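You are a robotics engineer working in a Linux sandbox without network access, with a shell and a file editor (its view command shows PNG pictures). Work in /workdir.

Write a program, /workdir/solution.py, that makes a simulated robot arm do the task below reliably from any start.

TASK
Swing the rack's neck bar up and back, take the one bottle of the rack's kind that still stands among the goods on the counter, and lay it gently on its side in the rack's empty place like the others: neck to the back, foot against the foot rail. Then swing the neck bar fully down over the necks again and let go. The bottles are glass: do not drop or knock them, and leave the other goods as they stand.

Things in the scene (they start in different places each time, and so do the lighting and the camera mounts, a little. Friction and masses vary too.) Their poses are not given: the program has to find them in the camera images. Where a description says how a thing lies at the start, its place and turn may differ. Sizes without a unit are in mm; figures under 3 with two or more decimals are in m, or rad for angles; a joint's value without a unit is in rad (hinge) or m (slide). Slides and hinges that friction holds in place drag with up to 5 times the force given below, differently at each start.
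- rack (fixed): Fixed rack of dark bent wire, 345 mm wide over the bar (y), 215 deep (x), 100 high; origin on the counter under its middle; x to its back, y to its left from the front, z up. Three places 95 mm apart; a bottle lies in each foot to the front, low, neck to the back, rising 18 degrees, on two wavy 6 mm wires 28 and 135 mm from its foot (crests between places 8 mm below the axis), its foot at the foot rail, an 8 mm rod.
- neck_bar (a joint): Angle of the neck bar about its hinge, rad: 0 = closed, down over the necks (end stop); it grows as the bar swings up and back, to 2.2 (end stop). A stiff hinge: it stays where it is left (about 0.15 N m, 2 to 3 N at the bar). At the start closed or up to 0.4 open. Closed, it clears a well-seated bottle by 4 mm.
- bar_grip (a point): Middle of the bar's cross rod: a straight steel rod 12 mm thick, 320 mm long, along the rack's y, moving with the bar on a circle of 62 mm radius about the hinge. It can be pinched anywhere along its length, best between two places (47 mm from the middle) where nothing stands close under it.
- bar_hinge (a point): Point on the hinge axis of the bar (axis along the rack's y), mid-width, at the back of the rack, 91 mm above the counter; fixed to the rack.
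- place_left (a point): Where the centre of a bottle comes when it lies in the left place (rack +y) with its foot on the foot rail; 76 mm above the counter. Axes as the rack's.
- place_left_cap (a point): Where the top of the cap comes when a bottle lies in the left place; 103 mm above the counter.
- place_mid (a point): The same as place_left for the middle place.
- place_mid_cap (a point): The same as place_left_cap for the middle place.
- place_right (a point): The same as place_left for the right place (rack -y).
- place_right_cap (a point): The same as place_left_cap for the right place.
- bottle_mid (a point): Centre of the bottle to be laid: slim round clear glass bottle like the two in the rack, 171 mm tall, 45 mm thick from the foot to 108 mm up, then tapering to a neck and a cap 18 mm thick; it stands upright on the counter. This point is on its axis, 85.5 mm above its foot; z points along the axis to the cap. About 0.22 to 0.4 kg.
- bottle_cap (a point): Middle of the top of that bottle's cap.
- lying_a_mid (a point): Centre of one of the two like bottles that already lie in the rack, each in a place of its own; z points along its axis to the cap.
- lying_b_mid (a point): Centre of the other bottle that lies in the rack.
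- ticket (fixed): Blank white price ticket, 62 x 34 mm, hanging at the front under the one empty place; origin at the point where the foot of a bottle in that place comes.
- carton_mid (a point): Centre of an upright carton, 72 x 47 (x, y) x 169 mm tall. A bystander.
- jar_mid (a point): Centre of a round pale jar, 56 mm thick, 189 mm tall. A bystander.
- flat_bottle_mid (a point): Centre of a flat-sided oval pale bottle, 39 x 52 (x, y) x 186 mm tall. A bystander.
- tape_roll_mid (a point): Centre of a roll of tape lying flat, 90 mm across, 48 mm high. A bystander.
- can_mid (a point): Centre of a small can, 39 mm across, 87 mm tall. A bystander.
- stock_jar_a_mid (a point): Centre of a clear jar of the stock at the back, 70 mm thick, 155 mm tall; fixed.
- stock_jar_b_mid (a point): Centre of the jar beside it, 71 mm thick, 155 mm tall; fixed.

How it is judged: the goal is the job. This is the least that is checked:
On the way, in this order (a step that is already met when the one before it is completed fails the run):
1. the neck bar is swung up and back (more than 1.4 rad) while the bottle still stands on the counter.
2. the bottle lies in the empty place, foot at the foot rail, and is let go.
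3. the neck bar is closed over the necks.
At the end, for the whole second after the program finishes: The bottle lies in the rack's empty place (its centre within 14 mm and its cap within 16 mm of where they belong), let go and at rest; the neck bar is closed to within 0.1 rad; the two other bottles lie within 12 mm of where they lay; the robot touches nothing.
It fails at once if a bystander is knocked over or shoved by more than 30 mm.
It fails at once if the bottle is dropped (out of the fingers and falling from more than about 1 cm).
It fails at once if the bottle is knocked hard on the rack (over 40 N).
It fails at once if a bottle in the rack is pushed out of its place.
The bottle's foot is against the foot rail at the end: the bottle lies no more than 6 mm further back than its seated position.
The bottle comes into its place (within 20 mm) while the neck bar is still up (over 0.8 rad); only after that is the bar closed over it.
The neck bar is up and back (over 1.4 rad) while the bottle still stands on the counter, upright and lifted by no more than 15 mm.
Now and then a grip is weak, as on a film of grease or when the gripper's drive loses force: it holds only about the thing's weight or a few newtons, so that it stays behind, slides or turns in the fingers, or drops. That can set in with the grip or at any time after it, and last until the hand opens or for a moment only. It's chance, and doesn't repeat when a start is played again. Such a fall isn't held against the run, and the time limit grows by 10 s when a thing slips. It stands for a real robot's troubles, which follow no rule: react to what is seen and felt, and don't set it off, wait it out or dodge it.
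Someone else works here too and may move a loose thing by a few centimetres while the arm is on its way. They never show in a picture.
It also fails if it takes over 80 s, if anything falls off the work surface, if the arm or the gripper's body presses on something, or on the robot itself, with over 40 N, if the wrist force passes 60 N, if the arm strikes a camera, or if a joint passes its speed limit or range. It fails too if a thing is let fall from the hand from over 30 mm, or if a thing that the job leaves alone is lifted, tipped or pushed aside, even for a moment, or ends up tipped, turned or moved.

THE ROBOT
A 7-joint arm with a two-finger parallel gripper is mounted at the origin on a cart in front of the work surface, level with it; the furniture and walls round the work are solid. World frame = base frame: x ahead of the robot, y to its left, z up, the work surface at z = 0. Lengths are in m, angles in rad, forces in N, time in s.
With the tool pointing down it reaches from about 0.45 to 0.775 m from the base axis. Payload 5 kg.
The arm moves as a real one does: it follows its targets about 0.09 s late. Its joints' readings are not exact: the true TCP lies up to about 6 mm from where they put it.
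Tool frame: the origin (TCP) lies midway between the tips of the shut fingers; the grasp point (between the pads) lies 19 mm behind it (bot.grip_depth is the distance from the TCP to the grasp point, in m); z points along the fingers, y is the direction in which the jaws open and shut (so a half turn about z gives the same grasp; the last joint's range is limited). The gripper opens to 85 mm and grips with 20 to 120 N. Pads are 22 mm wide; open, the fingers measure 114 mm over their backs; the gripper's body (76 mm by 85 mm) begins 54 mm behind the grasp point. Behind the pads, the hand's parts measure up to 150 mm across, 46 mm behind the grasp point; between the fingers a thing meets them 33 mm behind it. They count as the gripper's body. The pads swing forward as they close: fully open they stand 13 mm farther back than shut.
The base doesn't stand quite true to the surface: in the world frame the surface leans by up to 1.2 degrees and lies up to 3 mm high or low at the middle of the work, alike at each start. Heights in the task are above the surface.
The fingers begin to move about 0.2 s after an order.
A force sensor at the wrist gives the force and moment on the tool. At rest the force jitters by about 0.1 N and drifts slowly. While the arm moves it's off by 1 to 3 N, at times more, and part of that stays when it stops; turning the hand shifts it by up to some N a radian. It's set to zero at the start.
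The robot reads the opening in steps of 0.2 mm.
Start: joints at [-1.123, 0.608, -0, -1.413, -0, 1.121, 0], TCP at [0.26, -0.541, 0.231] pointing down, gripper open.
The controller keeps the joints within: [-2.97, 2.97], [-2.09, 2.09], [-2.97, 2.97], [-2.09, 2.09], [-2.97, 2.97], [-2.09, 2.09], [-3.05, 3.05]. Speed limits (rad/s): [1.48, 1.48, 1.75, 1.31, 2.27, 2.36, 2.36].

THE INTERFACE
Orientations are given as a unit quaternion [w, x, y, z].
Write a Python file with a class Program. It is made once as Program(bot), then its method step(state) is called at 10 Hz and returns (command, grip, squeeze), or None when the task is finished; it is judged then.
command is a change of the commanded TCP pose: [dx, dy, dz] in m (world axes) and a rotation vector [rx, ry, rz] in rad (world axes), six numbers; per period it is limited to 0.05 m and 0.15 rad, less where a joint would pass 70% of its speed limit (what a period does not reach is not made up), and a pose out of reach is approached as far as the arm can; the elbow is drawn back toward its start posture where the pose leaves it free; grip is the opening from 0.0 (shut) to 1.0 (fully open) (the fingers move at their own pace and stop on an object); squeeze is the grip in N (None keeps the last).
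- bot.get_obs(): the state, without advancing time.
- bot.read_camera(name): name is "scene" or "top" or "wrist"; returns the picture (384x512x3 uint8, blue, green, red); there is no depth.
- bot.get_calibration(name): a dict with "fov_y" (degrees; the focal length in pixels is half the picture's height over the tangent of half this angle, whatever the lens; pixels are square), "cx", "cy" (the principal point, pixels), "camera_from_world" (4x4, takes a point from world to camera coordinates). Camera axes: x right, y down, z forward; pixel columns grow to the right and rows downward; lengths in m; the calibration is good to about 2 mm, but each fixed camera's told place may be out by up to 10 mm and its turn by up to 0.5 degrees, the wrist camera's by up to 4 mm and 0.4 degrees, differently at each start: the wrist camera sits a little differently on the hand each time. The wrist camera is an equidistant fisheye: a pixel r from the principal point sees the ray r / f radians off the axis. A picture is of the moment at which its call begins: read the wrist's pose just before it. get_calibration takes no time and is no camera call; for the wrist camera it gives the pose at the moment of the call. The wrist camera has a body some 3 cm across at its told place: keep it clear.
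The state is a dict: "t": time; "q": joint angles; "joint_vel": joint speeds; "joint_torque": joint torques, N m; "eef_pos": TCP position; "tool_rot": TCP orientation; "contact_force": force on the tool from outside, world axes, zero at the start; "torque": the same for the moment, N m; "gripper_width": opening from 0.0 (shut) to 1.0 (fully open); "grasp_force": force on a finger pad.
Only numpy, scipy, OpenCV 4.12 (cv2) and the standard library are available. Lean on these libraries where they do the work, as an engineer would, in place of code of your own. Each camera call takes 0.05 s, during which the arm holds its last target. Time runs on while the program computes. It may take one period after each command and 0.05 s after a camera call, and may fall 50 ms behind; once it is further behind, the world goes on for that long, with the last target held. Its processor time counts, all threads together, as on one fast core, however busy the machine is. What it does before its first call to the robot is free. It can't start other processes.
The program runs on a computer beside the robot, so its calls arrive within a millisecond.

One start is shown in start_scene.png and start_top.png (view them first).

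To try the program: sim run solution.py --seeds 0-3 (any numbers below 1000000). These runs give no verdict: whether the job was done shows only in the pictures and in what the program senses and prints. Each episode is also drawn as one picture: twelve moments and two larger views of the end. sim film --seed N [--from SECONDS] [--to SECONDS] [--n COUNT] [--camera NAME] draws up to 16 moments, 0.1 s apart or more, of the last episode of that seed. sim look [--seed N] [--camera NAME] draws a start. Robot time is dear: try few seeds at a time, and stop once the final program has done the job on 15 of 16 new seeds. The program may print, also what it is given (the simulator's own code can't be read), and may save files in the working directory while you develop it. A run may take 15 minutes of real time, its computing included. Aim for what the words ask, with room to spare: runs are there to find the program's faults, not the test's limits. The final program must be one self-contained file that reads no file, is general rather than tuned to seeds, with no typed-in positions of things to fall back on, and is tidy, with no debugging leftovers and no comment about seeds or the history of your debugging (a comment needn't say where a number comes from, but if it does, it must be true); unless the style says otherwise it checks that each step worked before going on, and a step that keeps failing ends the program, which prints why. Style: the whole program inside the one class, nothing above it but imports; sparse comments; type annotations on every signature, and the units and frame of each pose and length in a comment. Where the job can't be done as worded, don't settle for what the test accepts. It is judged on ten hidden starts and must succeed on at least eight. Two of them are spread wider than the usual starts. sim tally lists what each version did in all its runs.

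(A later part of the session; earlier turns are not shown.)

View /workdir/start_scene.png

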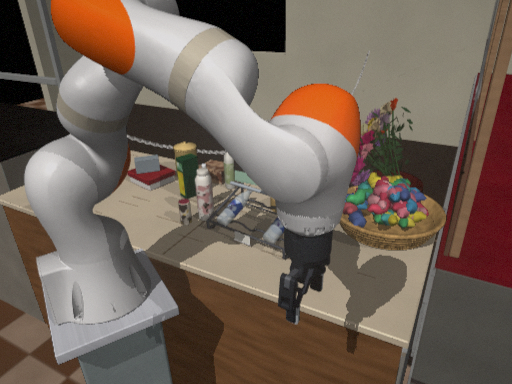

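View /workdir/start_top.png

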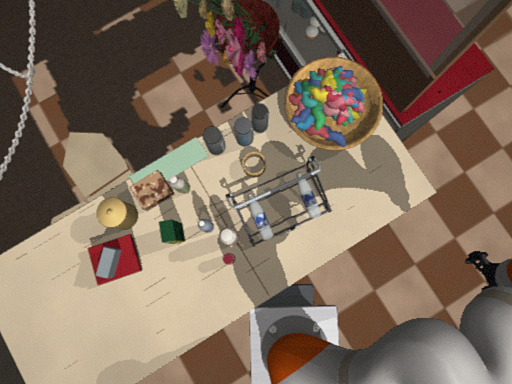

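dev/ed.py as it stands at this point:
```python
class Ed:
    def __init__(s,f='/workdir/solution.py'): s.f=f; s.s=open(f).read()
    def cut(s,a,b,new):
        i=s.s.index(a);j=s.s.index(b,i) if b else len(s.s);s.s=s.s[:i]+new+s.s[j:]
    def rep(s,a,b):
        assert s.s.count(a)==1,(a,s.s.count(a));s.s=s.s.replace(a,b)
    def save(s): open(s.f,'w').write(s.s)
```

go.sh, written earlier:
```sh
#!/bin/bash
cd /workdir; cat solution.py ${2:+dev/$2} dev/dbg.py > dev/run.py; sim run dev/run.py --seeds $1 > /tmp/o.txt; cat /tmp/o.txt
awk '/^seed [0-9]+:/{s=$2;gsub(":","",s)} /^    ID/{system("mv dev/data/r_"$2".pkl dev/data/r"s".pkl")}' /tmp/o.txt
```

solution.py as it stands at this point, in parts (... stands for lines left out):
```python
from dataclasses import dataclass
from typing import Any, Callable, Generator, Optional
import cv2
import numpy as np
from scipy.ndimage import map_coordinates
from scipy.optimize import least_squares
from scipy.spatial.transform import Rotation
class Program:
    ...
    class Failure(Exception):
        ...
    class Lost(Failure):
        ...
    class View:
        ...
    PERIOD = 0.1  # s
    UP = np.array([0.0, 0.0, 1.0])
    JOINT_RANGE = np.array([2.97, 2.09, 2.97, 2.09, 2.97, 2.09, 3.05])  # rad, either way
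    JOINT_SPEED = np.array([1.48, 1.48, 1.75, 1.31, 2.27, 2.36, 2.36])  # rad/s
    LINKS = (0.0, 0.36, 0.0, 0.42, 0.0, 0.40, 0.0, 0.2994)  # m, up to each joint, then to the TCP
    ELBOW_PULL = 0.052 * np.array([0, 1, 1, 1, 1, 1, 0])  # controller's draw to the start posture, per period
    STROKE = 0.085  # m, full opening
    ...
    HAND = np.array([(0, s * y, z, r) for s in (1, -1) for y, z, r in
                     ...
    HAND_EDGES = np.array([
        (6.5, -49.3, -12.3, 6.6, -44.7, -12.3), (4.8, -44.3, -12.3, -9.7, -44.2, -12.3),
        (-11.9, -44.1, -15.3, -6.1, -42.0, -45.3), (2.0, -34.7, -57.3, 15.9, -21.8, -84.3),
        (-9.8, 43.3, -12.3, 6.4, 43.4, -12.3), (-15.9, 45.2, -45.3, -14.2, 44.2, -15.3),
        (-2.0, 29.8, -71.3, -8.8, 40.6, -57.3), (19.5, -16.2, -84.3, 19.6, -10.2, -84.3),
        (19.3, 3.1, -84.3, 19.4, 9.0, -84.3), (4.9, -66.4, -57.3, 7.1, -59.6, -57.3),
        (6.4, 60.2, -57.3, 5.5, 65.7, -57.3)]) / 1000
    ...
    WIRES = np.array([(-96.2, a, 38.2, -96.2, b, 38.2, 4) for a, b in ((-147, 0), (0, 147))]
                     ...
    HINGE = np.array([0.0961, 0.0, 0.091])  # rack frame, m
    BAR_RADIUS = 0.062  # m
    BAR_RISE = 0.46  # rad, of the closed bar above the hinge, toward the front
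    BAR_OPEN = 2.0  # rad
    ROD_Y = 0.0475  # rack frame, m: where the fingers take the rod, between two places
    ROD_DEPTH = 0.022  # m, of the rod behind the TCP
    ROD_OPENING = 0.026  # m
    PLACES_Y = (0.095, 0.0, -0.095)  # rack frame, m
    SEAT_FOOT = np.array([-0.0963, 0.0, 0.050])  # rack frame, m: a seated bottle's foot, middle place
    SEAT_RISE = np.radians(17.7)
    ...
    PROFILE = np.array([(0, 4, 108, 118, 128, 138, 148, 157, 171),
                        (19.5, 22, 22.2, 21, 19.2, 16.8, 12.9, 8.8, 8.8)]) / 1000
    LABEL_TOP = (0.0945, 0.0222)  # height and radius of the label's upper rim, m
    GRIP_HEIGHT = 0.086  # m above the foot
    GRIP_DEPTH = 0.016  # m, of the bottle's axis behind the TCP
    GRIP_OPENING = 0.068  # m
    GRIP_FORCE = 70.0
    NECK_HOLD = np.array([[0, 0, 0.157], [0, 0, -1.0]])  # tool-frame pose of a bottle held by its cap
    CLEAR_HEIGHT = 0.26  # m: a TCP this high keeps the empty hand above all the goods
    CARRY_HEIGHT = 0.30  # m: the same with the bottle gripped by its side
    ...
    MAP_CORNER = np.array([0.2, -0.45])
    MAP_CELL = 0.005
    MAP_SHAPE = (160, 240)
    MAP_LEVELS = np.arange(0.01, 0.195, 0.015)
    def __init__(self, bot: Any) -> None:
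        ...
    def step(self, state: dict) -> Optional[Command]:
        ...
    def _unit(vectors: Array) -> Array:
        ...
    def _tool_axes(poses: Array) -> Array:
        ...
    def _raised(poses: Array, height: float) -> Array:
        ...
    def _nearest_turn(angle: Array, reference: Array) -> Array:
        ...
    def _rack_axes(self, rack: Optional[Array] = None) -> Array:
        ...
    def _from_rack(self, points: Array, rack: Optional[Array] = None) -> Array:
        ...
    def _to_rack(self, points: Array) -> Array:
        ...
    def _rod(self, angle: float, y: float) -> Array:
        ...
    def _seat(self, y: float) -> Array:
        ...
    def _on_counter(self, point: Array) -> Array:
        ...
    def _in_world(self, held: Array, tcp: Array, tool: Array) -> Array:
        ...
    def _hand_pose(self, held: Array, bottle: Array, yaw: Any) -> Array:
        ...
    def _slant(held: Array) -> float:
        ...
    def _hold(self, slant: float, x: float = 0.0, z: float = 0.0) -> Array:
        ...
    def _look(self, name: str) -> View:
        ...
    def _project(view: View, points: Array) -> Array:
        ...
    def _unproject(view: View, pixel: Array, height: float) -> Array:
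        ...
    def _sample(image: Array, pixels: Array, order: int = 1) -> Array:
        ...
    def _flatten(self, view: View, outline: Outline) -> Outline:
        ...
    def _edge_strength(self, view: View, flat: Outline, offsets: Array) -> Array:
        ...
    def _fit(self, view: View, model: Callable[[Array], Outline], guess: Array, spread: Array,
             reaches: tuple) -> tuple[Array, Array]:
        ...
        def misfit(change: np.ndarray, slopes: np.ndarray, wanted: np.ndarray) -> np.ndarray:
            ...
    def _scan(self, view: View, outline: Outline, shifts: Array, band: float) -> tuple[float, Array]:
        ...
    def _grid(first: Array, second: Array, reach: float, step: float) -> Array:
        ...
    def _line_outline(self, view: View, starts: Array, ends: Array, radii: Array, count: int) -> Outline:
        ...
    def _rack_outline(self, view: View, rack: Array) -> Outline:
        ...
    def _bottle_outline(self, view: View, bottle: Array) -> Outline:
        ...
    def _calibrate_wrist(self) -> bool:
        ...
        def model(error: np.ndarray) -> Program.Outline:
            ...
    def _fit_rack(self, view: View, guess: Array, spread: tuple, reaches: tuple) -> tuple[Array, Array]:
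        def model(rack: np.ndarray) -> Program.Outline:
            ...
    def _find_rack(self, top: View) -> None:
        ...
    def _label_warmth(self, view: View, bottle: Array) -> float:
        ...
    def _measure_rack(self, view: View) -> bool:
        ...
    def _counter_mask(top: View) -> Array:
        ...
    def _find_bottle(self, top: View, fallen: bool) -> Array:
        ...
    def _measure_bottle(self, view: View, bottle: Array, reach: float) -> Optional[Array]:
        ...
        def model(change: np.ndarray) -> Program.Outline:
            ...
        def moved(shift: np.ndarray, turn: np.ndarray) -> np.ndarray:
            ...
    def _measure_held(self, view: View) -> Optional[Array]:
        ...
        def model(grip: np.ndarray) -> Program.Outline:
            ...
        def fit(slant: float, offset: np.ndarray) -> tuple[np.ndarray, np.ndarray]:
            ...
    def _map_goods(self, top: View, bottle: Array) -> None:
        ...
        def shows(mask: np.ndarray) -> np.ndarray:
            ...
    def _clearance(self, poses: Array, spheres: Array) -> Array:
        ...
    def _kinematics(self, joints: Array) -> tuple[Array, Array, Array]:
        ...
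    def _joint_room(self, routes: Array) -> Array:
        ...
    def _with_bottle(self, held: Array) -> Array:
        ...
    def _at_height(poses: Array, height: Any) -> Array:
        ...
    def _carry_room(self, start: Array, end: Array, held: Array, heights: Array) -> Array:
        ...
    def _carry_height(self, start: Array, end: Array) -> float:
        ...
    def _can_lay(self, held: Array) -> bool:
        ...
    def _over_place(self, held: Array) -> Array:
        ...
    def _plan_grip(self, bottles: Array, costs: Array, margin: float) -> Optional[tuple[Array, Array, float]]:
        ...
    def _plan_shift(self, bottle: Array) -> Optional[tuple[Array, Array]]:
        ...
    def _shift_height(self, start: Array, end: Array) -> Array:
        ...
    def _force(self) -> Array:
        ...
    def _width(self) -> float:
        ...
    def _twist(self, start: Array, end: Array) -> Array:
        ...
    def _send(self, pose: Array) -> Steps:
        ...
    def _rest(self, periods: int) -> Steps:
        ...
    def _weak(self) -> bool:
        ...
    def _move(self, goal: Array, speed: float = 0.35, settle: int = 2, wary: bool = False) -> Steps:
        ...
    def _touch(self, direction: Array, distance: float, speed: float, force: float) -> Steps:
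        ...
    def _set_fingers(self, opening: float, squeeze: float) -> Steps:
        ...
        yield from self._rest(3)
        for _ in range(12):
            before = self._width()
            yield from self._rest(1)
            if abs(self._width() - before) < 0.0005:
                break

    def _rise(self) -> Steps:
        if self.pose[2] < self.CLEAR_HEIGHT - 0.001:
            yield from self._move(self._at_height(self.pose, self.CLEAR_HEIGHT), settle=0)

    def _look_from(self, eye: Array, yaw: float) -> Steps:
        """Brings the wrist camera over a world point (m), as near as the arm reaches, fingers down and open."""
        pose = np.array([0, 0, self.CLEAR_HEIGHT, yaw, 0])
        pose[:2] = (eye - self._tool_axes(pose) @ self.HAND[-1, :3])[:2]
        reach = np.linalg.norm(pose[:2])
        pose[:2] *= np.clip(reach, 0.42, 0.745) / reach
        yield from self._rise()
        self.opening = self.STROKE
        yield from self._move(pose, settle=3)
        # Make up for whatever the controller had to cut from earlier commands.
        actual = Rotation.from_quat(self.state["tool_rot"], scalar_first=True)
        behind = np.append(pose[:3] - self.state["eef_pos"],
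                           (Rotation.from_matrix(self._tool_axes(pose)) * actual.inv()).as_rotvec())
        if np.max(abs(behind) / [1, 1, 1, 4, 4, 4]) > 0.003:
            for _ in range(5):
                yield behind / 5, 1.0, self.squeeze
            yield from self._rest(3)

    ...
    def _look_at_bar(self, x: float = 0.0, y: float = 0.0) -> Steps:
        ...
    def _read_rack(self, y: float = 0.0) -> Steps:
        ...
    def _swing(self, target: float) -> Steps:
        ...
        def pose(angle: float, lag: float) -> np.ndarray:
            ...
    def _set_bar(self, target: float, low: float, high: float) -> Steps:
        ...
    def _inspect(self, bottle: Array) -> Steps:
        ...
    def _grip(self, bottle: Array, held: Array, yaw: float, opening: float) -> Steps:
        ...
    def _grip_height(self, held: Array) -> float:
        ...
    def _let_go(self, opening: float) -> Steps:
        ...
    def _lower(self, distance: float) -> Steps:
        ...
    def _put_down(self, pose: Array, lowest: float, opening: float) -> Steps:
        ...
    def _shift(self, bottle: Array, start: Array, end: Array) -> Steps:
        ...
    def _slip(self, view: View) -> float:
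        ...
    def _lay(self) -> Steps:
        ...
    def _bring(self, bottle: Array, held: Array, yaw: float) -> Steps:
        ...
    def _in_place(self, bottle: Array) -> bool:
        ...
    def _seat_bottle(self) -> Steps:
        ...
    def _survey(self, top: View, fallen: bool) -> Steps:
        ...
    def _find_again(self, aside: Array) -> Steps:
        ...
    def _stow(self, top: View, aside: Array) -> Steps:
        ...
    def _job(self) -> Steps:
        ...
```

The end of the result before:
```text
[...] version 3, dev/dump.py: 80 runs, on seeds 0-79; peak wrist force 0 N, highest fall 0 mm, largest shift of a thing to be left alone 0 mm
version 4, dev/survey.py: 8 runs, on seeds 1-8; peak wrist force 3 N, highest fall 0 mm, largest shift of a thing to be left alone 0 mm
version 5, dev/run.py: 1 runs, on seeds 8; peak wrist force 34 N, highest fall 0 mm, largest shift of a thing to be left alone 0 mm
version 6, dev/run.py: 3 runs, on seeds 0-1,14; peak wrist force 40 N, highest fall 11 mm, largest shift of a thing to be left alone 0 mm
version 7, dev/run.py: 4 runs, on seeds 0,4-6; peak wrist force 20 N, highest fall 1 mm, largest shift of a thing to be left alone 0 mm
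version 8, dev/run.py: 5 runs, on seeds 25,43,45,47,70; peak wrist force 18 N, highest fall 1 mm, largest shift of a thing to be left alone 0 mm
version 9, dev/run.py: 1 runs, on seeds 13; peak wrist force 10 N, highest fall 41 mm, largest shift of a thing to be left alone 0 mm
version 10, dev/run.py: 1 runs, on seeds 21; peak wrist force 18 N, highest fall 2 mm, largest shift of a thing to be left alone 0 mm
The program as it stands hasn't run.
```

```bash
cd /workdir && sed -n 710,735p solution.py; echo ......; sed -n 990,1060p solution.py
```

```text
        return self.state["grasp_force"] < 0.3 * self.GRIP_FORCE

    def _move(self, goal: Array, speed: float = 0.35, settle: int = 2, wary: bool = False) -> Steps:
        """Goes straight to a hand pose at up to speed (m/s); a wary move ends when the grip weakens."""
        start, calm, done, rate = self.pose, self._force(), 0.0, 0.0
        way, turn = np.linalg.norm(goal[:3] - start[:3]), np.linalg.norm(goal[3:] - start[3:])
        fastest = self.PERIOD / max(way / speed, turn / (0.9 if self.carrying else 1.3), 0.1)
        gain = self.PERIOD ** 2 / max(way / (0.5 if self.carrying else 0.8), turn / 2.5, 0.03)
        while done < 1 and not (wary and self._weak()):
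            jacobian = self._kinematics(np.array([self.state["q"]]))[2][0]
            joints = np.linalg.pinv(jacobian) @ self._twist(self.pose, self.pose + 0.01 * (goal - start)) / 0.01
            allowed = 0.55 * self.PERIOD / max(np.max(abs(joints) / self.JOINT_SPEED), 1e-9)
            rate = min(rate + gain, fastest, allowed, np.sqrt(2 * gain * (1 - done) + gain ** 2 / 4) - gain / 2)
            done = 1.0 if done + rate > 0.999 else done + rate
            yield from self._send(start + done * (goal - start))
            if np.linalg.norm(self._force()) > np.linalg.norm(calm) + 18:
                raise self.Failure("the hand met something on its way")
            if np.linalg.norm(self.state["eef_pos"] - self.pose[:3]) > 0.07:
                raise self.Failure("the arm cannot follow")
        yield from self._rest(settle)

    def _touch(self, direction: Array, distance: float, speed: float, force: float) -> Steps:
        """Creeps along a world direction for up to distance (m) at speed (m/s); True if it met force."""
        calm, stride = self._force(), np.append(direction * speed * self.PERIOD, [0, 0])
        for _ in range(int(distance / (speed * self.PERIOD))):
            yield from self._send(self.pose + stride)
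......
                if self.carrying:
                    yield from self._move(self._raised(self.pose, 0.02), 0.1)
                    yield from self._lay()
        raise self.Failure("the bottle does not settle against the foot rail")

    def _survey(self, top: View, fallen: bool) -> Steps:
        """Finds the bottle on the counter and maps the goods round it; returns its world pose."""
        rough = self._find_bottle(top, fallen)
        bottle = yield from self._inspect(rough)
        if np.linalg.norm(bottle[0, :2] - rough[0, :2]) < 0.01:
            top.eye[:2] += bottle[0, :2] - rough[0, :2]
            rough = bottle
        self._map_goods(top, rough)
        return bottle

    def _find_again(self, aside: Array) -> Steps:
        """Withdraws to a hand pose out of the top camera's way and looks for the lost bottle."""
        self.opening = self.STROKE
        yield from self._rise()
        yield from self._move(self._at_height(aside, self.CLEAR_HEIGHT + 0.02))
        top = self._look("top")
        labels = [self._label_warmth(top, self._seat(y)) for y in self.PLACES_Y]
        if np.ptp(labels) < 0.5 * self.label_contrast:
            return self._seat(self.place_y)
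        return (yield from self._survey(top, True))

    def _stow(self, top: View, aside: Array) -> Steps:
        """Gets the bottle into its place, starting anew after a move, a slip or a fall."""
        bottle = None
        for attempt in range(9):
            try:
                if bottle is None:
                    bottle = yield from (self._find_again(aside) if attempt else self._survey(top, False))
                if self._in_place(bottle):
                    if (yield from self._seat_bottle()):
                        return
                    raise self.Lost("the bottle is not in its place")
                plan = self._plan_grip(bottle[None], np.zeros(1), 0.007)
                shift = self._plan_shift(bottle) if plan is None and bottle[1, 2] > 0.8 else None
                if plan is None and shift is None:
                    plan = self._plan_grip(bottle[None], np.zeros(1), -0.002)
                if plan is None and shift is None:
                    raise self.Failure("no grip on the bottle is both in reach and clear of the other goods")
                bottle = yield from (self._shift(bottle, *shift) if plan is None else self._bring(*plan))
            except self.Lost as loss:
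                print(f"Looking again: {loss}.")
                bottle = None
        raise self.Failure("the bottle could not be brought into its place")

    def _job(self) -> Steps:
        axes = Rotation.from_quat(self.state["tool_rot"], scalar_first=True).as_matrix()
        start = self.pose = np.r_[self.state["eef_pos"], np.arctan2(axes[1, 0], axes[0, 0]), 0]
        self.home = np.array(self.state["q"])
        top = self._look("top")
        self._find_rack(top)
        rough = self.rack[:2].copy()
        calibrated = self._calibrate_wrist()
        yield from self._look_at_bar()
        if not (self._calibrate_wrist() or calibrated):
            raise self.Failure("the wrist camera does not show the fingers")
        yield from self._read_rack()
        self.top_shift[:2] = self.rack[:2] - rough
        top.eye += self.top_shift
        yield from self._set_bar(self.BAR_OPEN, 1.55, 2.4)
        yield from self._stow(top, start)
        yield from self._set_bar(-0.2, -0.2, 0.06)
        print("The bottle lies in the rack and the neck bar is closed.")
```

```bash
cd /workdir/dev && cat > /tmp/e.py <<'E'
import sys; sys.path.insert(0,'/workdir/dev')
from ed import Ed
e=Ed()
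e.cut("    def _rise(self) -> Steps:","    def _look_from",'''    def _travel(self, goal: Array, opening: float, settle: int) -> Steps:
        """Rises and goes over the goods to a hand pose, round the base, with the fingers at an opening (m)."""
        if self.pose[2] < self.CLEAR_HEIGHT - 0.001:
            yield from self._move(self._at_height(self.pose, self.CLEAR_HEIGHT), settle=0)
        self.opening = opening
        halfway = (self.pose + goal) / 2
        reach = np.linalg.norm(halfway[:2])
        if reach < min(0.45, np.linalg.norm(goal[:2]) - 0.03, np.linalg.norm(self.pose[:2]) - 0.03):
            halfway[:2] *= 0.55 / reach
            yield from self._move(halfway, settle=0)
        yield from self._move(goal, settle=settle)

''')
e.rep('''        yield from self._rise()
        self.opening = self.STROKE
        yield from self._move(pose, settle=3)
''','''        yield from self._travel(pose, self.STROKE, 3)
''')
e.rep('''        yield from self._rise()
        yield from self._move(self._at_height(self._hand_pose(held, bottle, yaw), self.CLEAR_HEIGHT), settle=0)
        self.opening = opening
''','''        yield from self._travel(self._at_height(self._hand_pose(held, bottle, yaw), self.CLEAR_HEIGHT), opening, 0)
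''')
e.rep('''        self.opening = self.STROKE
        yield from self._rise()
        yield from self._move(self._at_height(aside, self.CLEAR_HEIGHT + 0.02))
''','''        yield from self._travel(self._at_height(aside, self.CLEAR_HEIGHT), self.STROKE, 2)
''')
e.save()
E
python3 /tmp/e.py; grep -n "_rise" ../solution.py; ./go.sh 13 hook_drop.py
```

```text
seed 13: stopped at 80.00 s: out of time (80.0 s, 3.55 s of it while the program computed)
  peaks (forces smoothed over 0.04 s; joint_speed as a share of its limit): {'wrist_N': 9.7, 'joint_speed': 0.65}; upsets: ['bottle was moved 32 mm at 12.9 s']
  printed:
    0.0 _calibrate_wrist (([-0.0008, -0.0028,  0.0014]), np.float64(-0.008216370563791802))
    3.5 _calibrate_wrist (([-0.0008, -0.0021,  0.0017]), np.float64(-0.002541323146118806))
    4.1 _measure_rack (True, ([ 0.5367,  0.0143,  0.0011,  0.2227, -0.0095, -0.0045,  0.31  ]), ([99, 20]))
    4.1-9.7 _swing
    11.3 _measure_rack (True, ([ 0.5367,  0.0155,  0.0015,  0.2228, -0.0155, -0.0048,  1.9963]), ([94, 25]))
    11.3 _find_bottle [[ 0.4008  0.4235 -0.0013] [ 0.      0.      1.    ]]
    13.4 _measure_bottle (([ 0.3848,  0.3955, -0.0002]), ([-16.1, -28. ,   1.1]), np.float64(0.96))
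    13.4 _plan_grip (([ 0.3848,  0.3955, -0.0002]), 48, -42, ([ 0.0316,  0.2522, 26.    ]))
    16.8 _measure_bottle (([ 0.3845,  0.3968, -0.0015]), ([-0.3,  1.3, -1.3]), np.float64(0.92))
    17.8 _measure_bottle (([ 0.3847,  0.397 , -0.001 ]), ([0.2, 0.2, 0.5]), np.float64(0.73))
    19.0 _measure_held (47.5, ([-0.7, -0.1,  1.6]), ([ 0.6, 44. ]))
    19.6 _measure_held (47.1, ([-0.6, -0.2,  1.5]), ([ 0.6, 44. ]))
    HOOK drop 19.9083
    HOOK drop 20.0083
    HOOK drop 20.1083
    The bottle slips in the fingers: setting it down for a new grip.
    20.4 _measure_held None
    Looking again: the bottle fell out of the fingers.
    25.6 _find_bottle [[ 0.3926  0.4814 -0.0015] [ 0.      0.      1.    ]]
    30.6 _measure_bottle None
    31.4 _measure_bottle (([ 0.3884,  0.5107, -0.0093]), ([-4.3, 29.3, -7.8]), np.float64(0.57))
    31.4 _plan_grip None
    31.4 _plan_grip (([ 0.2   ,  0.6   , -0.0047]), 48, 12, ([  0.0383,   0.2474, 106.    ]))
    31.4 _plan_shift (([ 0.3884,  0.5107,  0.1477, -0.3011,  0.    ]), ([ 0.2   ,  0.6   ,  0.1523, -0.3011,  0.    ]))
    34.2 _measure_bottle None
    36.8 _measure_bottle None
    37.6 _measure_bottle None
    38.6 _measure_bottle None
    Looking again: the wrist camera does not show the bottle.
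    42.8 _find_bottle [[ 0.3932  0.4814 -0.0014] [ 0.      0.      1.    ]]
    47.5 _measure_bottle None
    48.4 _measure_bottle None
    49.5 _measure_bottle None
    Looking again: the wrist camera does not show the bottle.
    53.5 _find_bottle [[ 0.3932  0.4814 -0.0014] [ 0.      0.      1.    ]]
    58.3 _measure_bottle None
    59.1 _measure_bottle None
    60.2 _measure_bottle None
    Looking again: the wrist camera does not show the bottle.
    64.2 _find_bottle [[ 0.3932  0.4814 -0.0014] [ 0.      0.      1.    ]]
    69.2 _measure_bottle None
    70.0 _measure_bottle None
    71.1 _measure_bottle None
    Looking again: the wrist camera does not show the bottle.
    75.1 _find_bottle [[ 0.3932  0.4814 -0.0014] [ 0.      0.      1.    ]]
    ID 0.12513
    79.9 _measure_bottle None
seed 13 drawn, picture: /workdir/pics/film_129_13.png
1 run
```

```bash
cd /workdir/dev && cat show.py; cat > /tmp/v.py <<'E'
import pickle,cv2,numpy as np
log,shots,calls=pickle.load(open('/workdir/dev/data/r13.pkl','rb'))
for i,s in enumerate(shots): print(i,s[0],round(s[1]['t'],1))
tops=[s for s in shots if s[0]=='top']
w=[s for s in shots if s[0]=='wrist' and 30<s[1]['t']<32]
im=np.vstack([np.hstack([tops[0][3],tops[1][3]]),np.hstack([w[0][3],w[1][3]])])
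cv2.imwrite('/tmp/a.png',cv2.resize(im,None,fx=1.6,fy=1.6,interpolation=cv2.INTER_CUBIC))
E
python3 /tmp/v.py | head -20
```

View /tmp/a.png

```text
from off import *
def views(k):
    log,shots,calls=pickle.load(open(f'data/r{k}.pkl','rb'));I=[]
    for n,i,pre,a,r,rack in calls:
        b,p,look=mk();p.camera_shift=pre['cs'];p.camera_roll=pre['cr'];p.rack=rack
        if n not in('_measure_rack','_measure_bottle','_measure_held'):continue
        v=look(shots[i]);o=[]
        if n=='_measure_rack':o=[p._rack_outline(v,rack)]
        elif r is not None:o=[p._bottle_outline(v,r if n=='_measure_bottle' else p._in_world(r,v.tcp,v.tool))]
        z=draw(p,v,o);cv2.putText(z,'%.1f %s'%(shots[i][1]['t'],n),(10,40),0,1.3,(0,0,255),2);I.append(cv2.resize(z,None,fx=.5,fy=.5,interpolation=cv2.INTER_AREA))
    return I
if __name__=='__main__':
    k=sys.argv[1];cv2.imwrite('/tmp/a.png',tile(views(k),4))
    log=pickle.load(open(f'data/r{k}.pkl','rb'))[0]
    for w in sys.argv[2:]:
        a,b=map(float,w.split('-'))
        for st,pose,op,tag in log:
            if a<=st['t']<=b:print('%.1f'%st['t'],(pose[:3]*1e3).round(1),((st['eef_pos']-pose[:3])*1e3).round(1),st['contact_force'].round(1),'w%.1f g%.0f'%(st['gripper_width']*85,st['grasp_force']),tag.split('/')[-1])
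0 top 0.0
1 wrist 0.1
2 wrist 3.5
3 wrist 4.1
4 wrist 11.3
5 wrist 13.4
6 wrist 16.8
7 wrist 17.8
8 wrist 19.0
9 wrist 19.6
10 wrist 20.4
11 top 25.6
12 wrist 30.6
13 wrist 31.4
14 wrist 34.2
15 wrist 36.8
16 wrist 37.6
17 wrist 38.6
18 top 42.8
19 wrist 47.5
```

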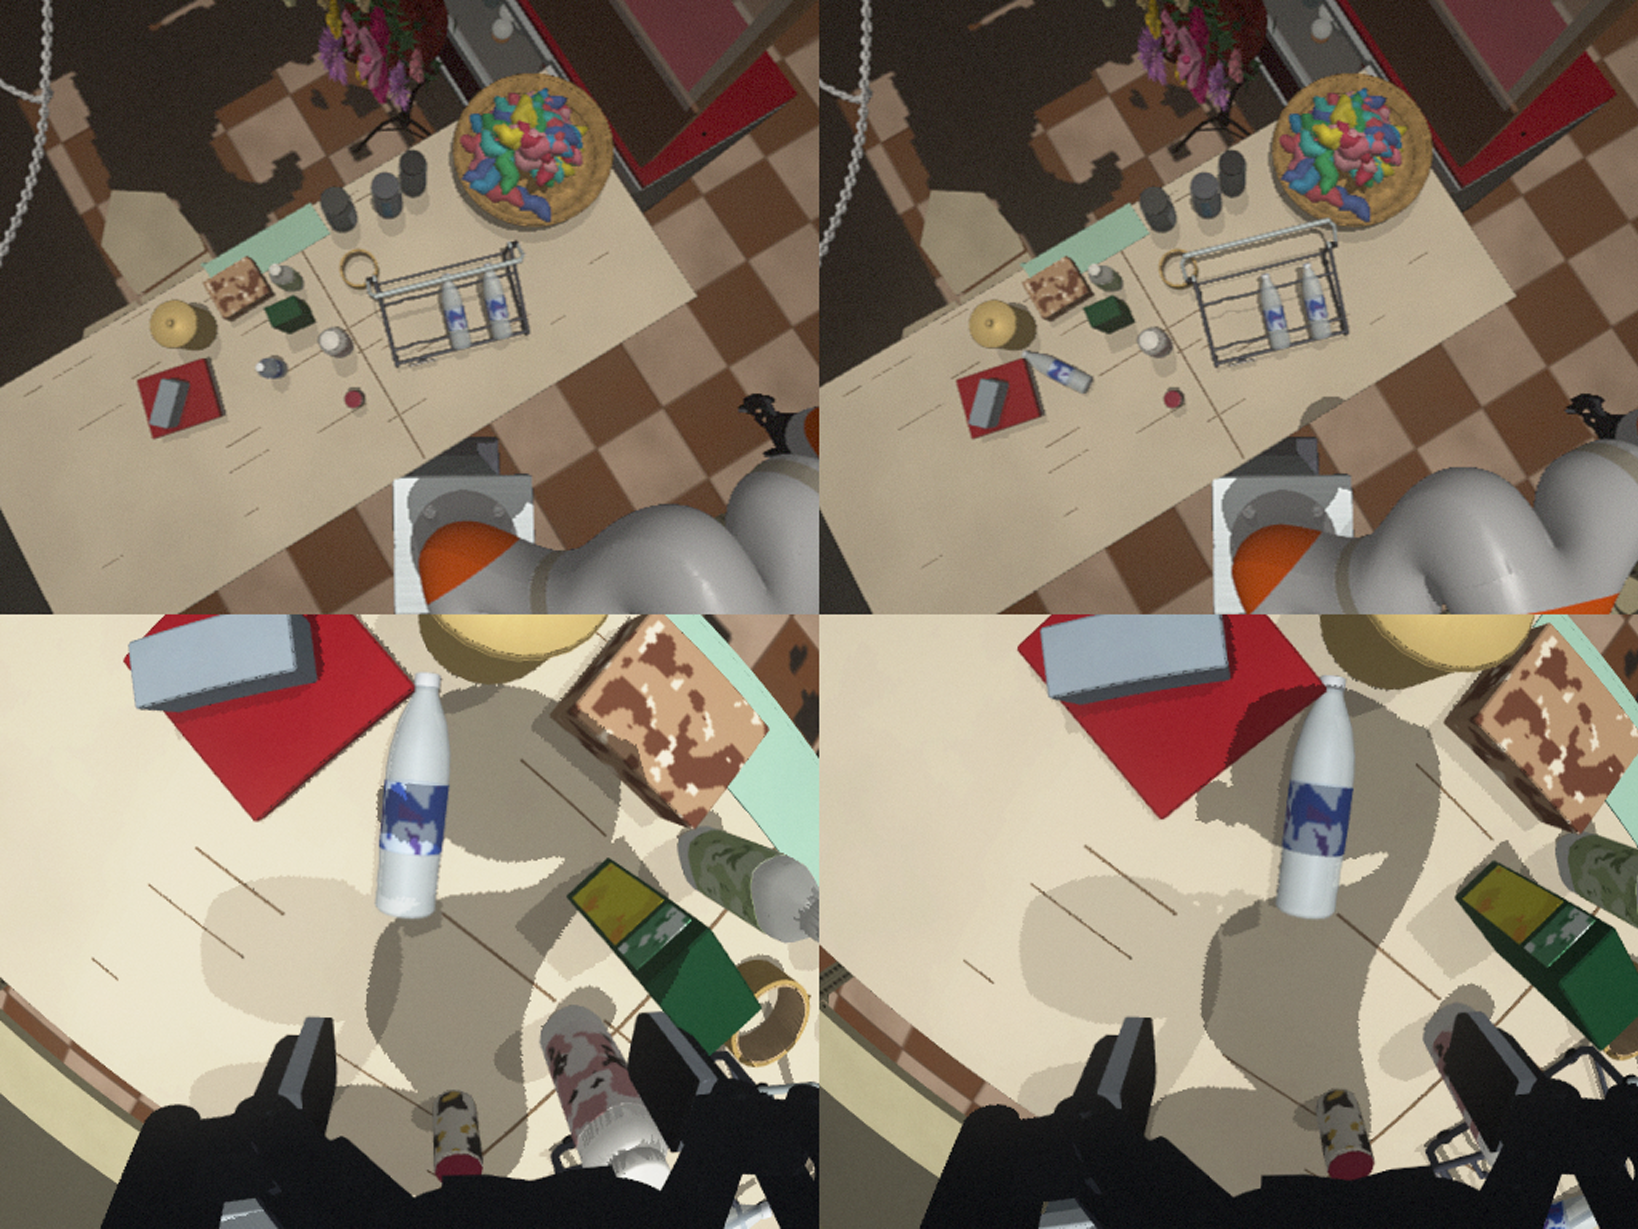

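```bash
cd /workdir/dev && cat off.py; cat t1.py; cat > t4.py <<'E'
from off import *
log,shots,calls=pickle.load(open('data/r13.pkl','rb'))
b,p,look=mk()
c=[c for c in calls if c[0]=='_measure_bottle'][0]
p.rack=c[5];p.camera_shift=c[2]['cs'];p.camera_roll=c[2]['cr']
top=look(shots[11])
f=p._scan;R=[]
def g(v,o,s,b):
    r=f(v,o,s,b);R.append((round(r[0],2),np.isfinite(o[2]).sum(),o[0][0].round(3),(o[0][20]-o[0][0]).round(3),r[1]));return r
p._scan=g
import time;t=time.time()
print(p._find_bottle(top,True),time.time()-t,len(R))
for r in sorted(R,key=lambda r:-r[0])[:14]:print(r)
E
python3 t4.py
```

```text
import sys,pickle,time,cv2,numpy as np
sys.path.insert(0,'/workdir')
from solution import Program
np.set_printoptions(precision=4,suppress=True,linewidth=170)
class Bot:
    def set(s,shot): s.s=shot
    def get_obs(s): return s.s[1]
    def get_calibration(s,n): return s.s[2]
    def read_camera(s,n): return s.s[3]
def mk():
    b=Bot();p=Program(b)
    def look(s): b.set(s);return p._look(s[0])
    return b,p,look
def draw(p,v,outs,k=2):
    z=cv2.resize(v.image.astype(np.uint8),None,fx=k,fy=k,interpolation=cv2.INTER_CUBIC)
    for o in outs:
        for q in p._project(v,o[0][np.isfinite(o[2])]):cv2.circle(z,tuple(((q+.5)*k).astype(int)),1,(0,0,255),-1)
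    return z
def tile(I,n): 
    I=list(I)+[np.zeros_like(I[0])]*(-len(I)%n);return np.vstack([np.hstack(I[i:i+n]) for i in range(0,len(I),n)])
def hmap(p,route=None):
    z=cv2.resize(cv2.applyColorMap((p.heights/.2*255).astype(np.uint8),cv2.COLORMAP_TURBO),None,fx=3,fy=3,interpolation=cv2.INTER_NEAREST)
    if route is not None:
        g=route[1];C=g[:3]+p.HAND[:,:3]@p._tool_axes(g).T
        for c,r in zip(C,p.HAND[:,3]):cv2.circle(z,tuple((((c[:2]-p.MAP_CORNER)/.005+.5)*3).astype(int)[::-1]),int(r*600),(255,255,255),1)
    return np.ascontiguousarray(z[::-1,::-1][:,:560])
from off import *
import os
I=[];H=[];n=0
for k in range(80):
    if not os.path.exists(f'data/s{k}.pkl'):continue
    b,p,look=mk();S=pickle.load(open(f'data/s{k}.pkl','rb'));top=look(S[0])
    try: p._find_rack(top);B=p._find_bottle(top,False)
    except p.Failure as e: print(k,e);continue
    b.set(S[2]);cal=p._calibrate_wrist()
    p._map_goods(top,B);a0=p.rack[6];p.rack[6]=1.95
    p.home=S[0][1]['q'];p.state={'q':np.array([ 0.4543,0.5329,0.0597,-1.376,-0.0321,1.2336,-0.0607])};p.pose=np.array([.52,.28,.29,.577,0]);p.dbg=()
    plan=p._plan_grip(B[None],np.zeros(1),.007);sh=None
    if plan is None:
        sh=p._plan_shift(B);n+=1
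        if sh is not None: plan=p._plan_grip(np.array([[[*sh[1][:2],0],[0,0,1]]]),np.zeros(1),.007)
    g=None if plan is None else p._hand_pose(plan[1],plan[0],plan[2])
    print(k,'' if cal else 'NOCAL',np.r_[p.rack[[0,1,3]],a0].round(2),'%.2f'%p.label_contrast,B[0,:2].round(2),None if g is None else np.degrees(g[3:]).round(),np.array(p.dbg).round(3),'' if sh is None else 'SHIFT %s %.2f %.3f'%(sh[1][:2],p._shift_height(*sh),p._clearance(sh[0],p.HAND)))
    if k>=24:
        z=draw(p,top,[p._bottle_outline(top,B)]);P=lambda x:tuple(((p._project(top,p._from_rack(x))+.5)*2).astype(int))
        cv2.line(z,P(p._rod(2.,-.173)),P(p._rod(2.,.173)),(255,0,255),1);cv2.circle(z,P(p.SEAT_FOOT+[.08,p.place_y,.02]),5,(0,255,255),-1)
        I.append(cv2.resize(z[200:600,200:800],None,fx=.55,fy=.55,interpolation=cv2.INTER_AREA))
print(n);cv2.imwrite('/tmp/a.png',tile(I[:30],6));cv2.imwrite('/tmp/b.png',tile(I[30:],6))
[[ 0.4016  0.4892 -0.0013]
 [ 0.      0.      1.    ]] 0.7625157833099365 296
(0.9, np.int64(46), array([0.423, 0.506, 0.005]), array([-0.006,  0.015,  0.123]), array([ 0.   , -0.021,  0.   ]))
(0.83, np.int64(92), array([0.393, 0.462, 0.018]), array([0.059, 0.108, 0.002]), array([ 0.   , -0.018,  0.   ]))
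(0.67, np.int64(90), array([0.404, 0.461, 0.019]), array([0.039, 0.117, 0.002]), array([ 0.006, -0.021,  0.   ]))
(0.66, np.int64(95), array([0.414, 0.586, 0.024]), array([-0.059, -0.108, -0.001]), array([0.021, 0.018, 0.   ]))
(0.64, np.int64(93), array([0.403, 0.587, 0.023]), array([-0.039, -0.117, -0.001]), array([0.018, 0.018, 0.   ]))
(0.55, np.int64(89), array([ 0.792, -0.465,  0.038]), array([ 0.105,  0.064, -0.001]), array([-0.003, -0.006, -0.   ]))
(0.53, np.int64(90), array([ 0.784, -0.457,  0.038]), array([ 0.115,  0.045, -0.001]), array([-0.009,  0.006,  0.   ]))
(0.52, np.int64(98), array([0.425, 0.583, 0.025]), array([-0.077, -0.096, -0.001]), array([0.021, 0.015, 0.   ]))
(0.51, np.int64(52), array([0.838, 0.153, 0.012]), array([0.011, 0.008, 0.123]), array([-0.021,  0.   ,  0.   ]))
(0.45, np.int64(58), array([0.876, 0.085, 0.013]), array([0.011, 0.006, 0.123]), array([-0.021, -0.012, -0.   ]))
(0.45, np.int64(93), array([0.839, 0.075, 0.03 ]), array([0.121, 0.025, 0.002]), array([-0.009, -0.003, -0.   ]))
(0.45, np.int64(49), array([0.768, 0.236, 0.011]), array([0.01 , 0.011, 0.123]), array([0.021, 0.012, 0.   ]))
(0.44, np.int64(94), array([ 0.779, -0.449,  0.037]), array([ 0.121,  0.025, -0.   ]), array([-0.018,  0.015,  0.   ]))
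(0.43, np.int64(48), array([0.772, 0.143, 0.011]), array([0.012, 0.009, 0.123]), array([ 0.006, -0.012,  0.   ]))
```

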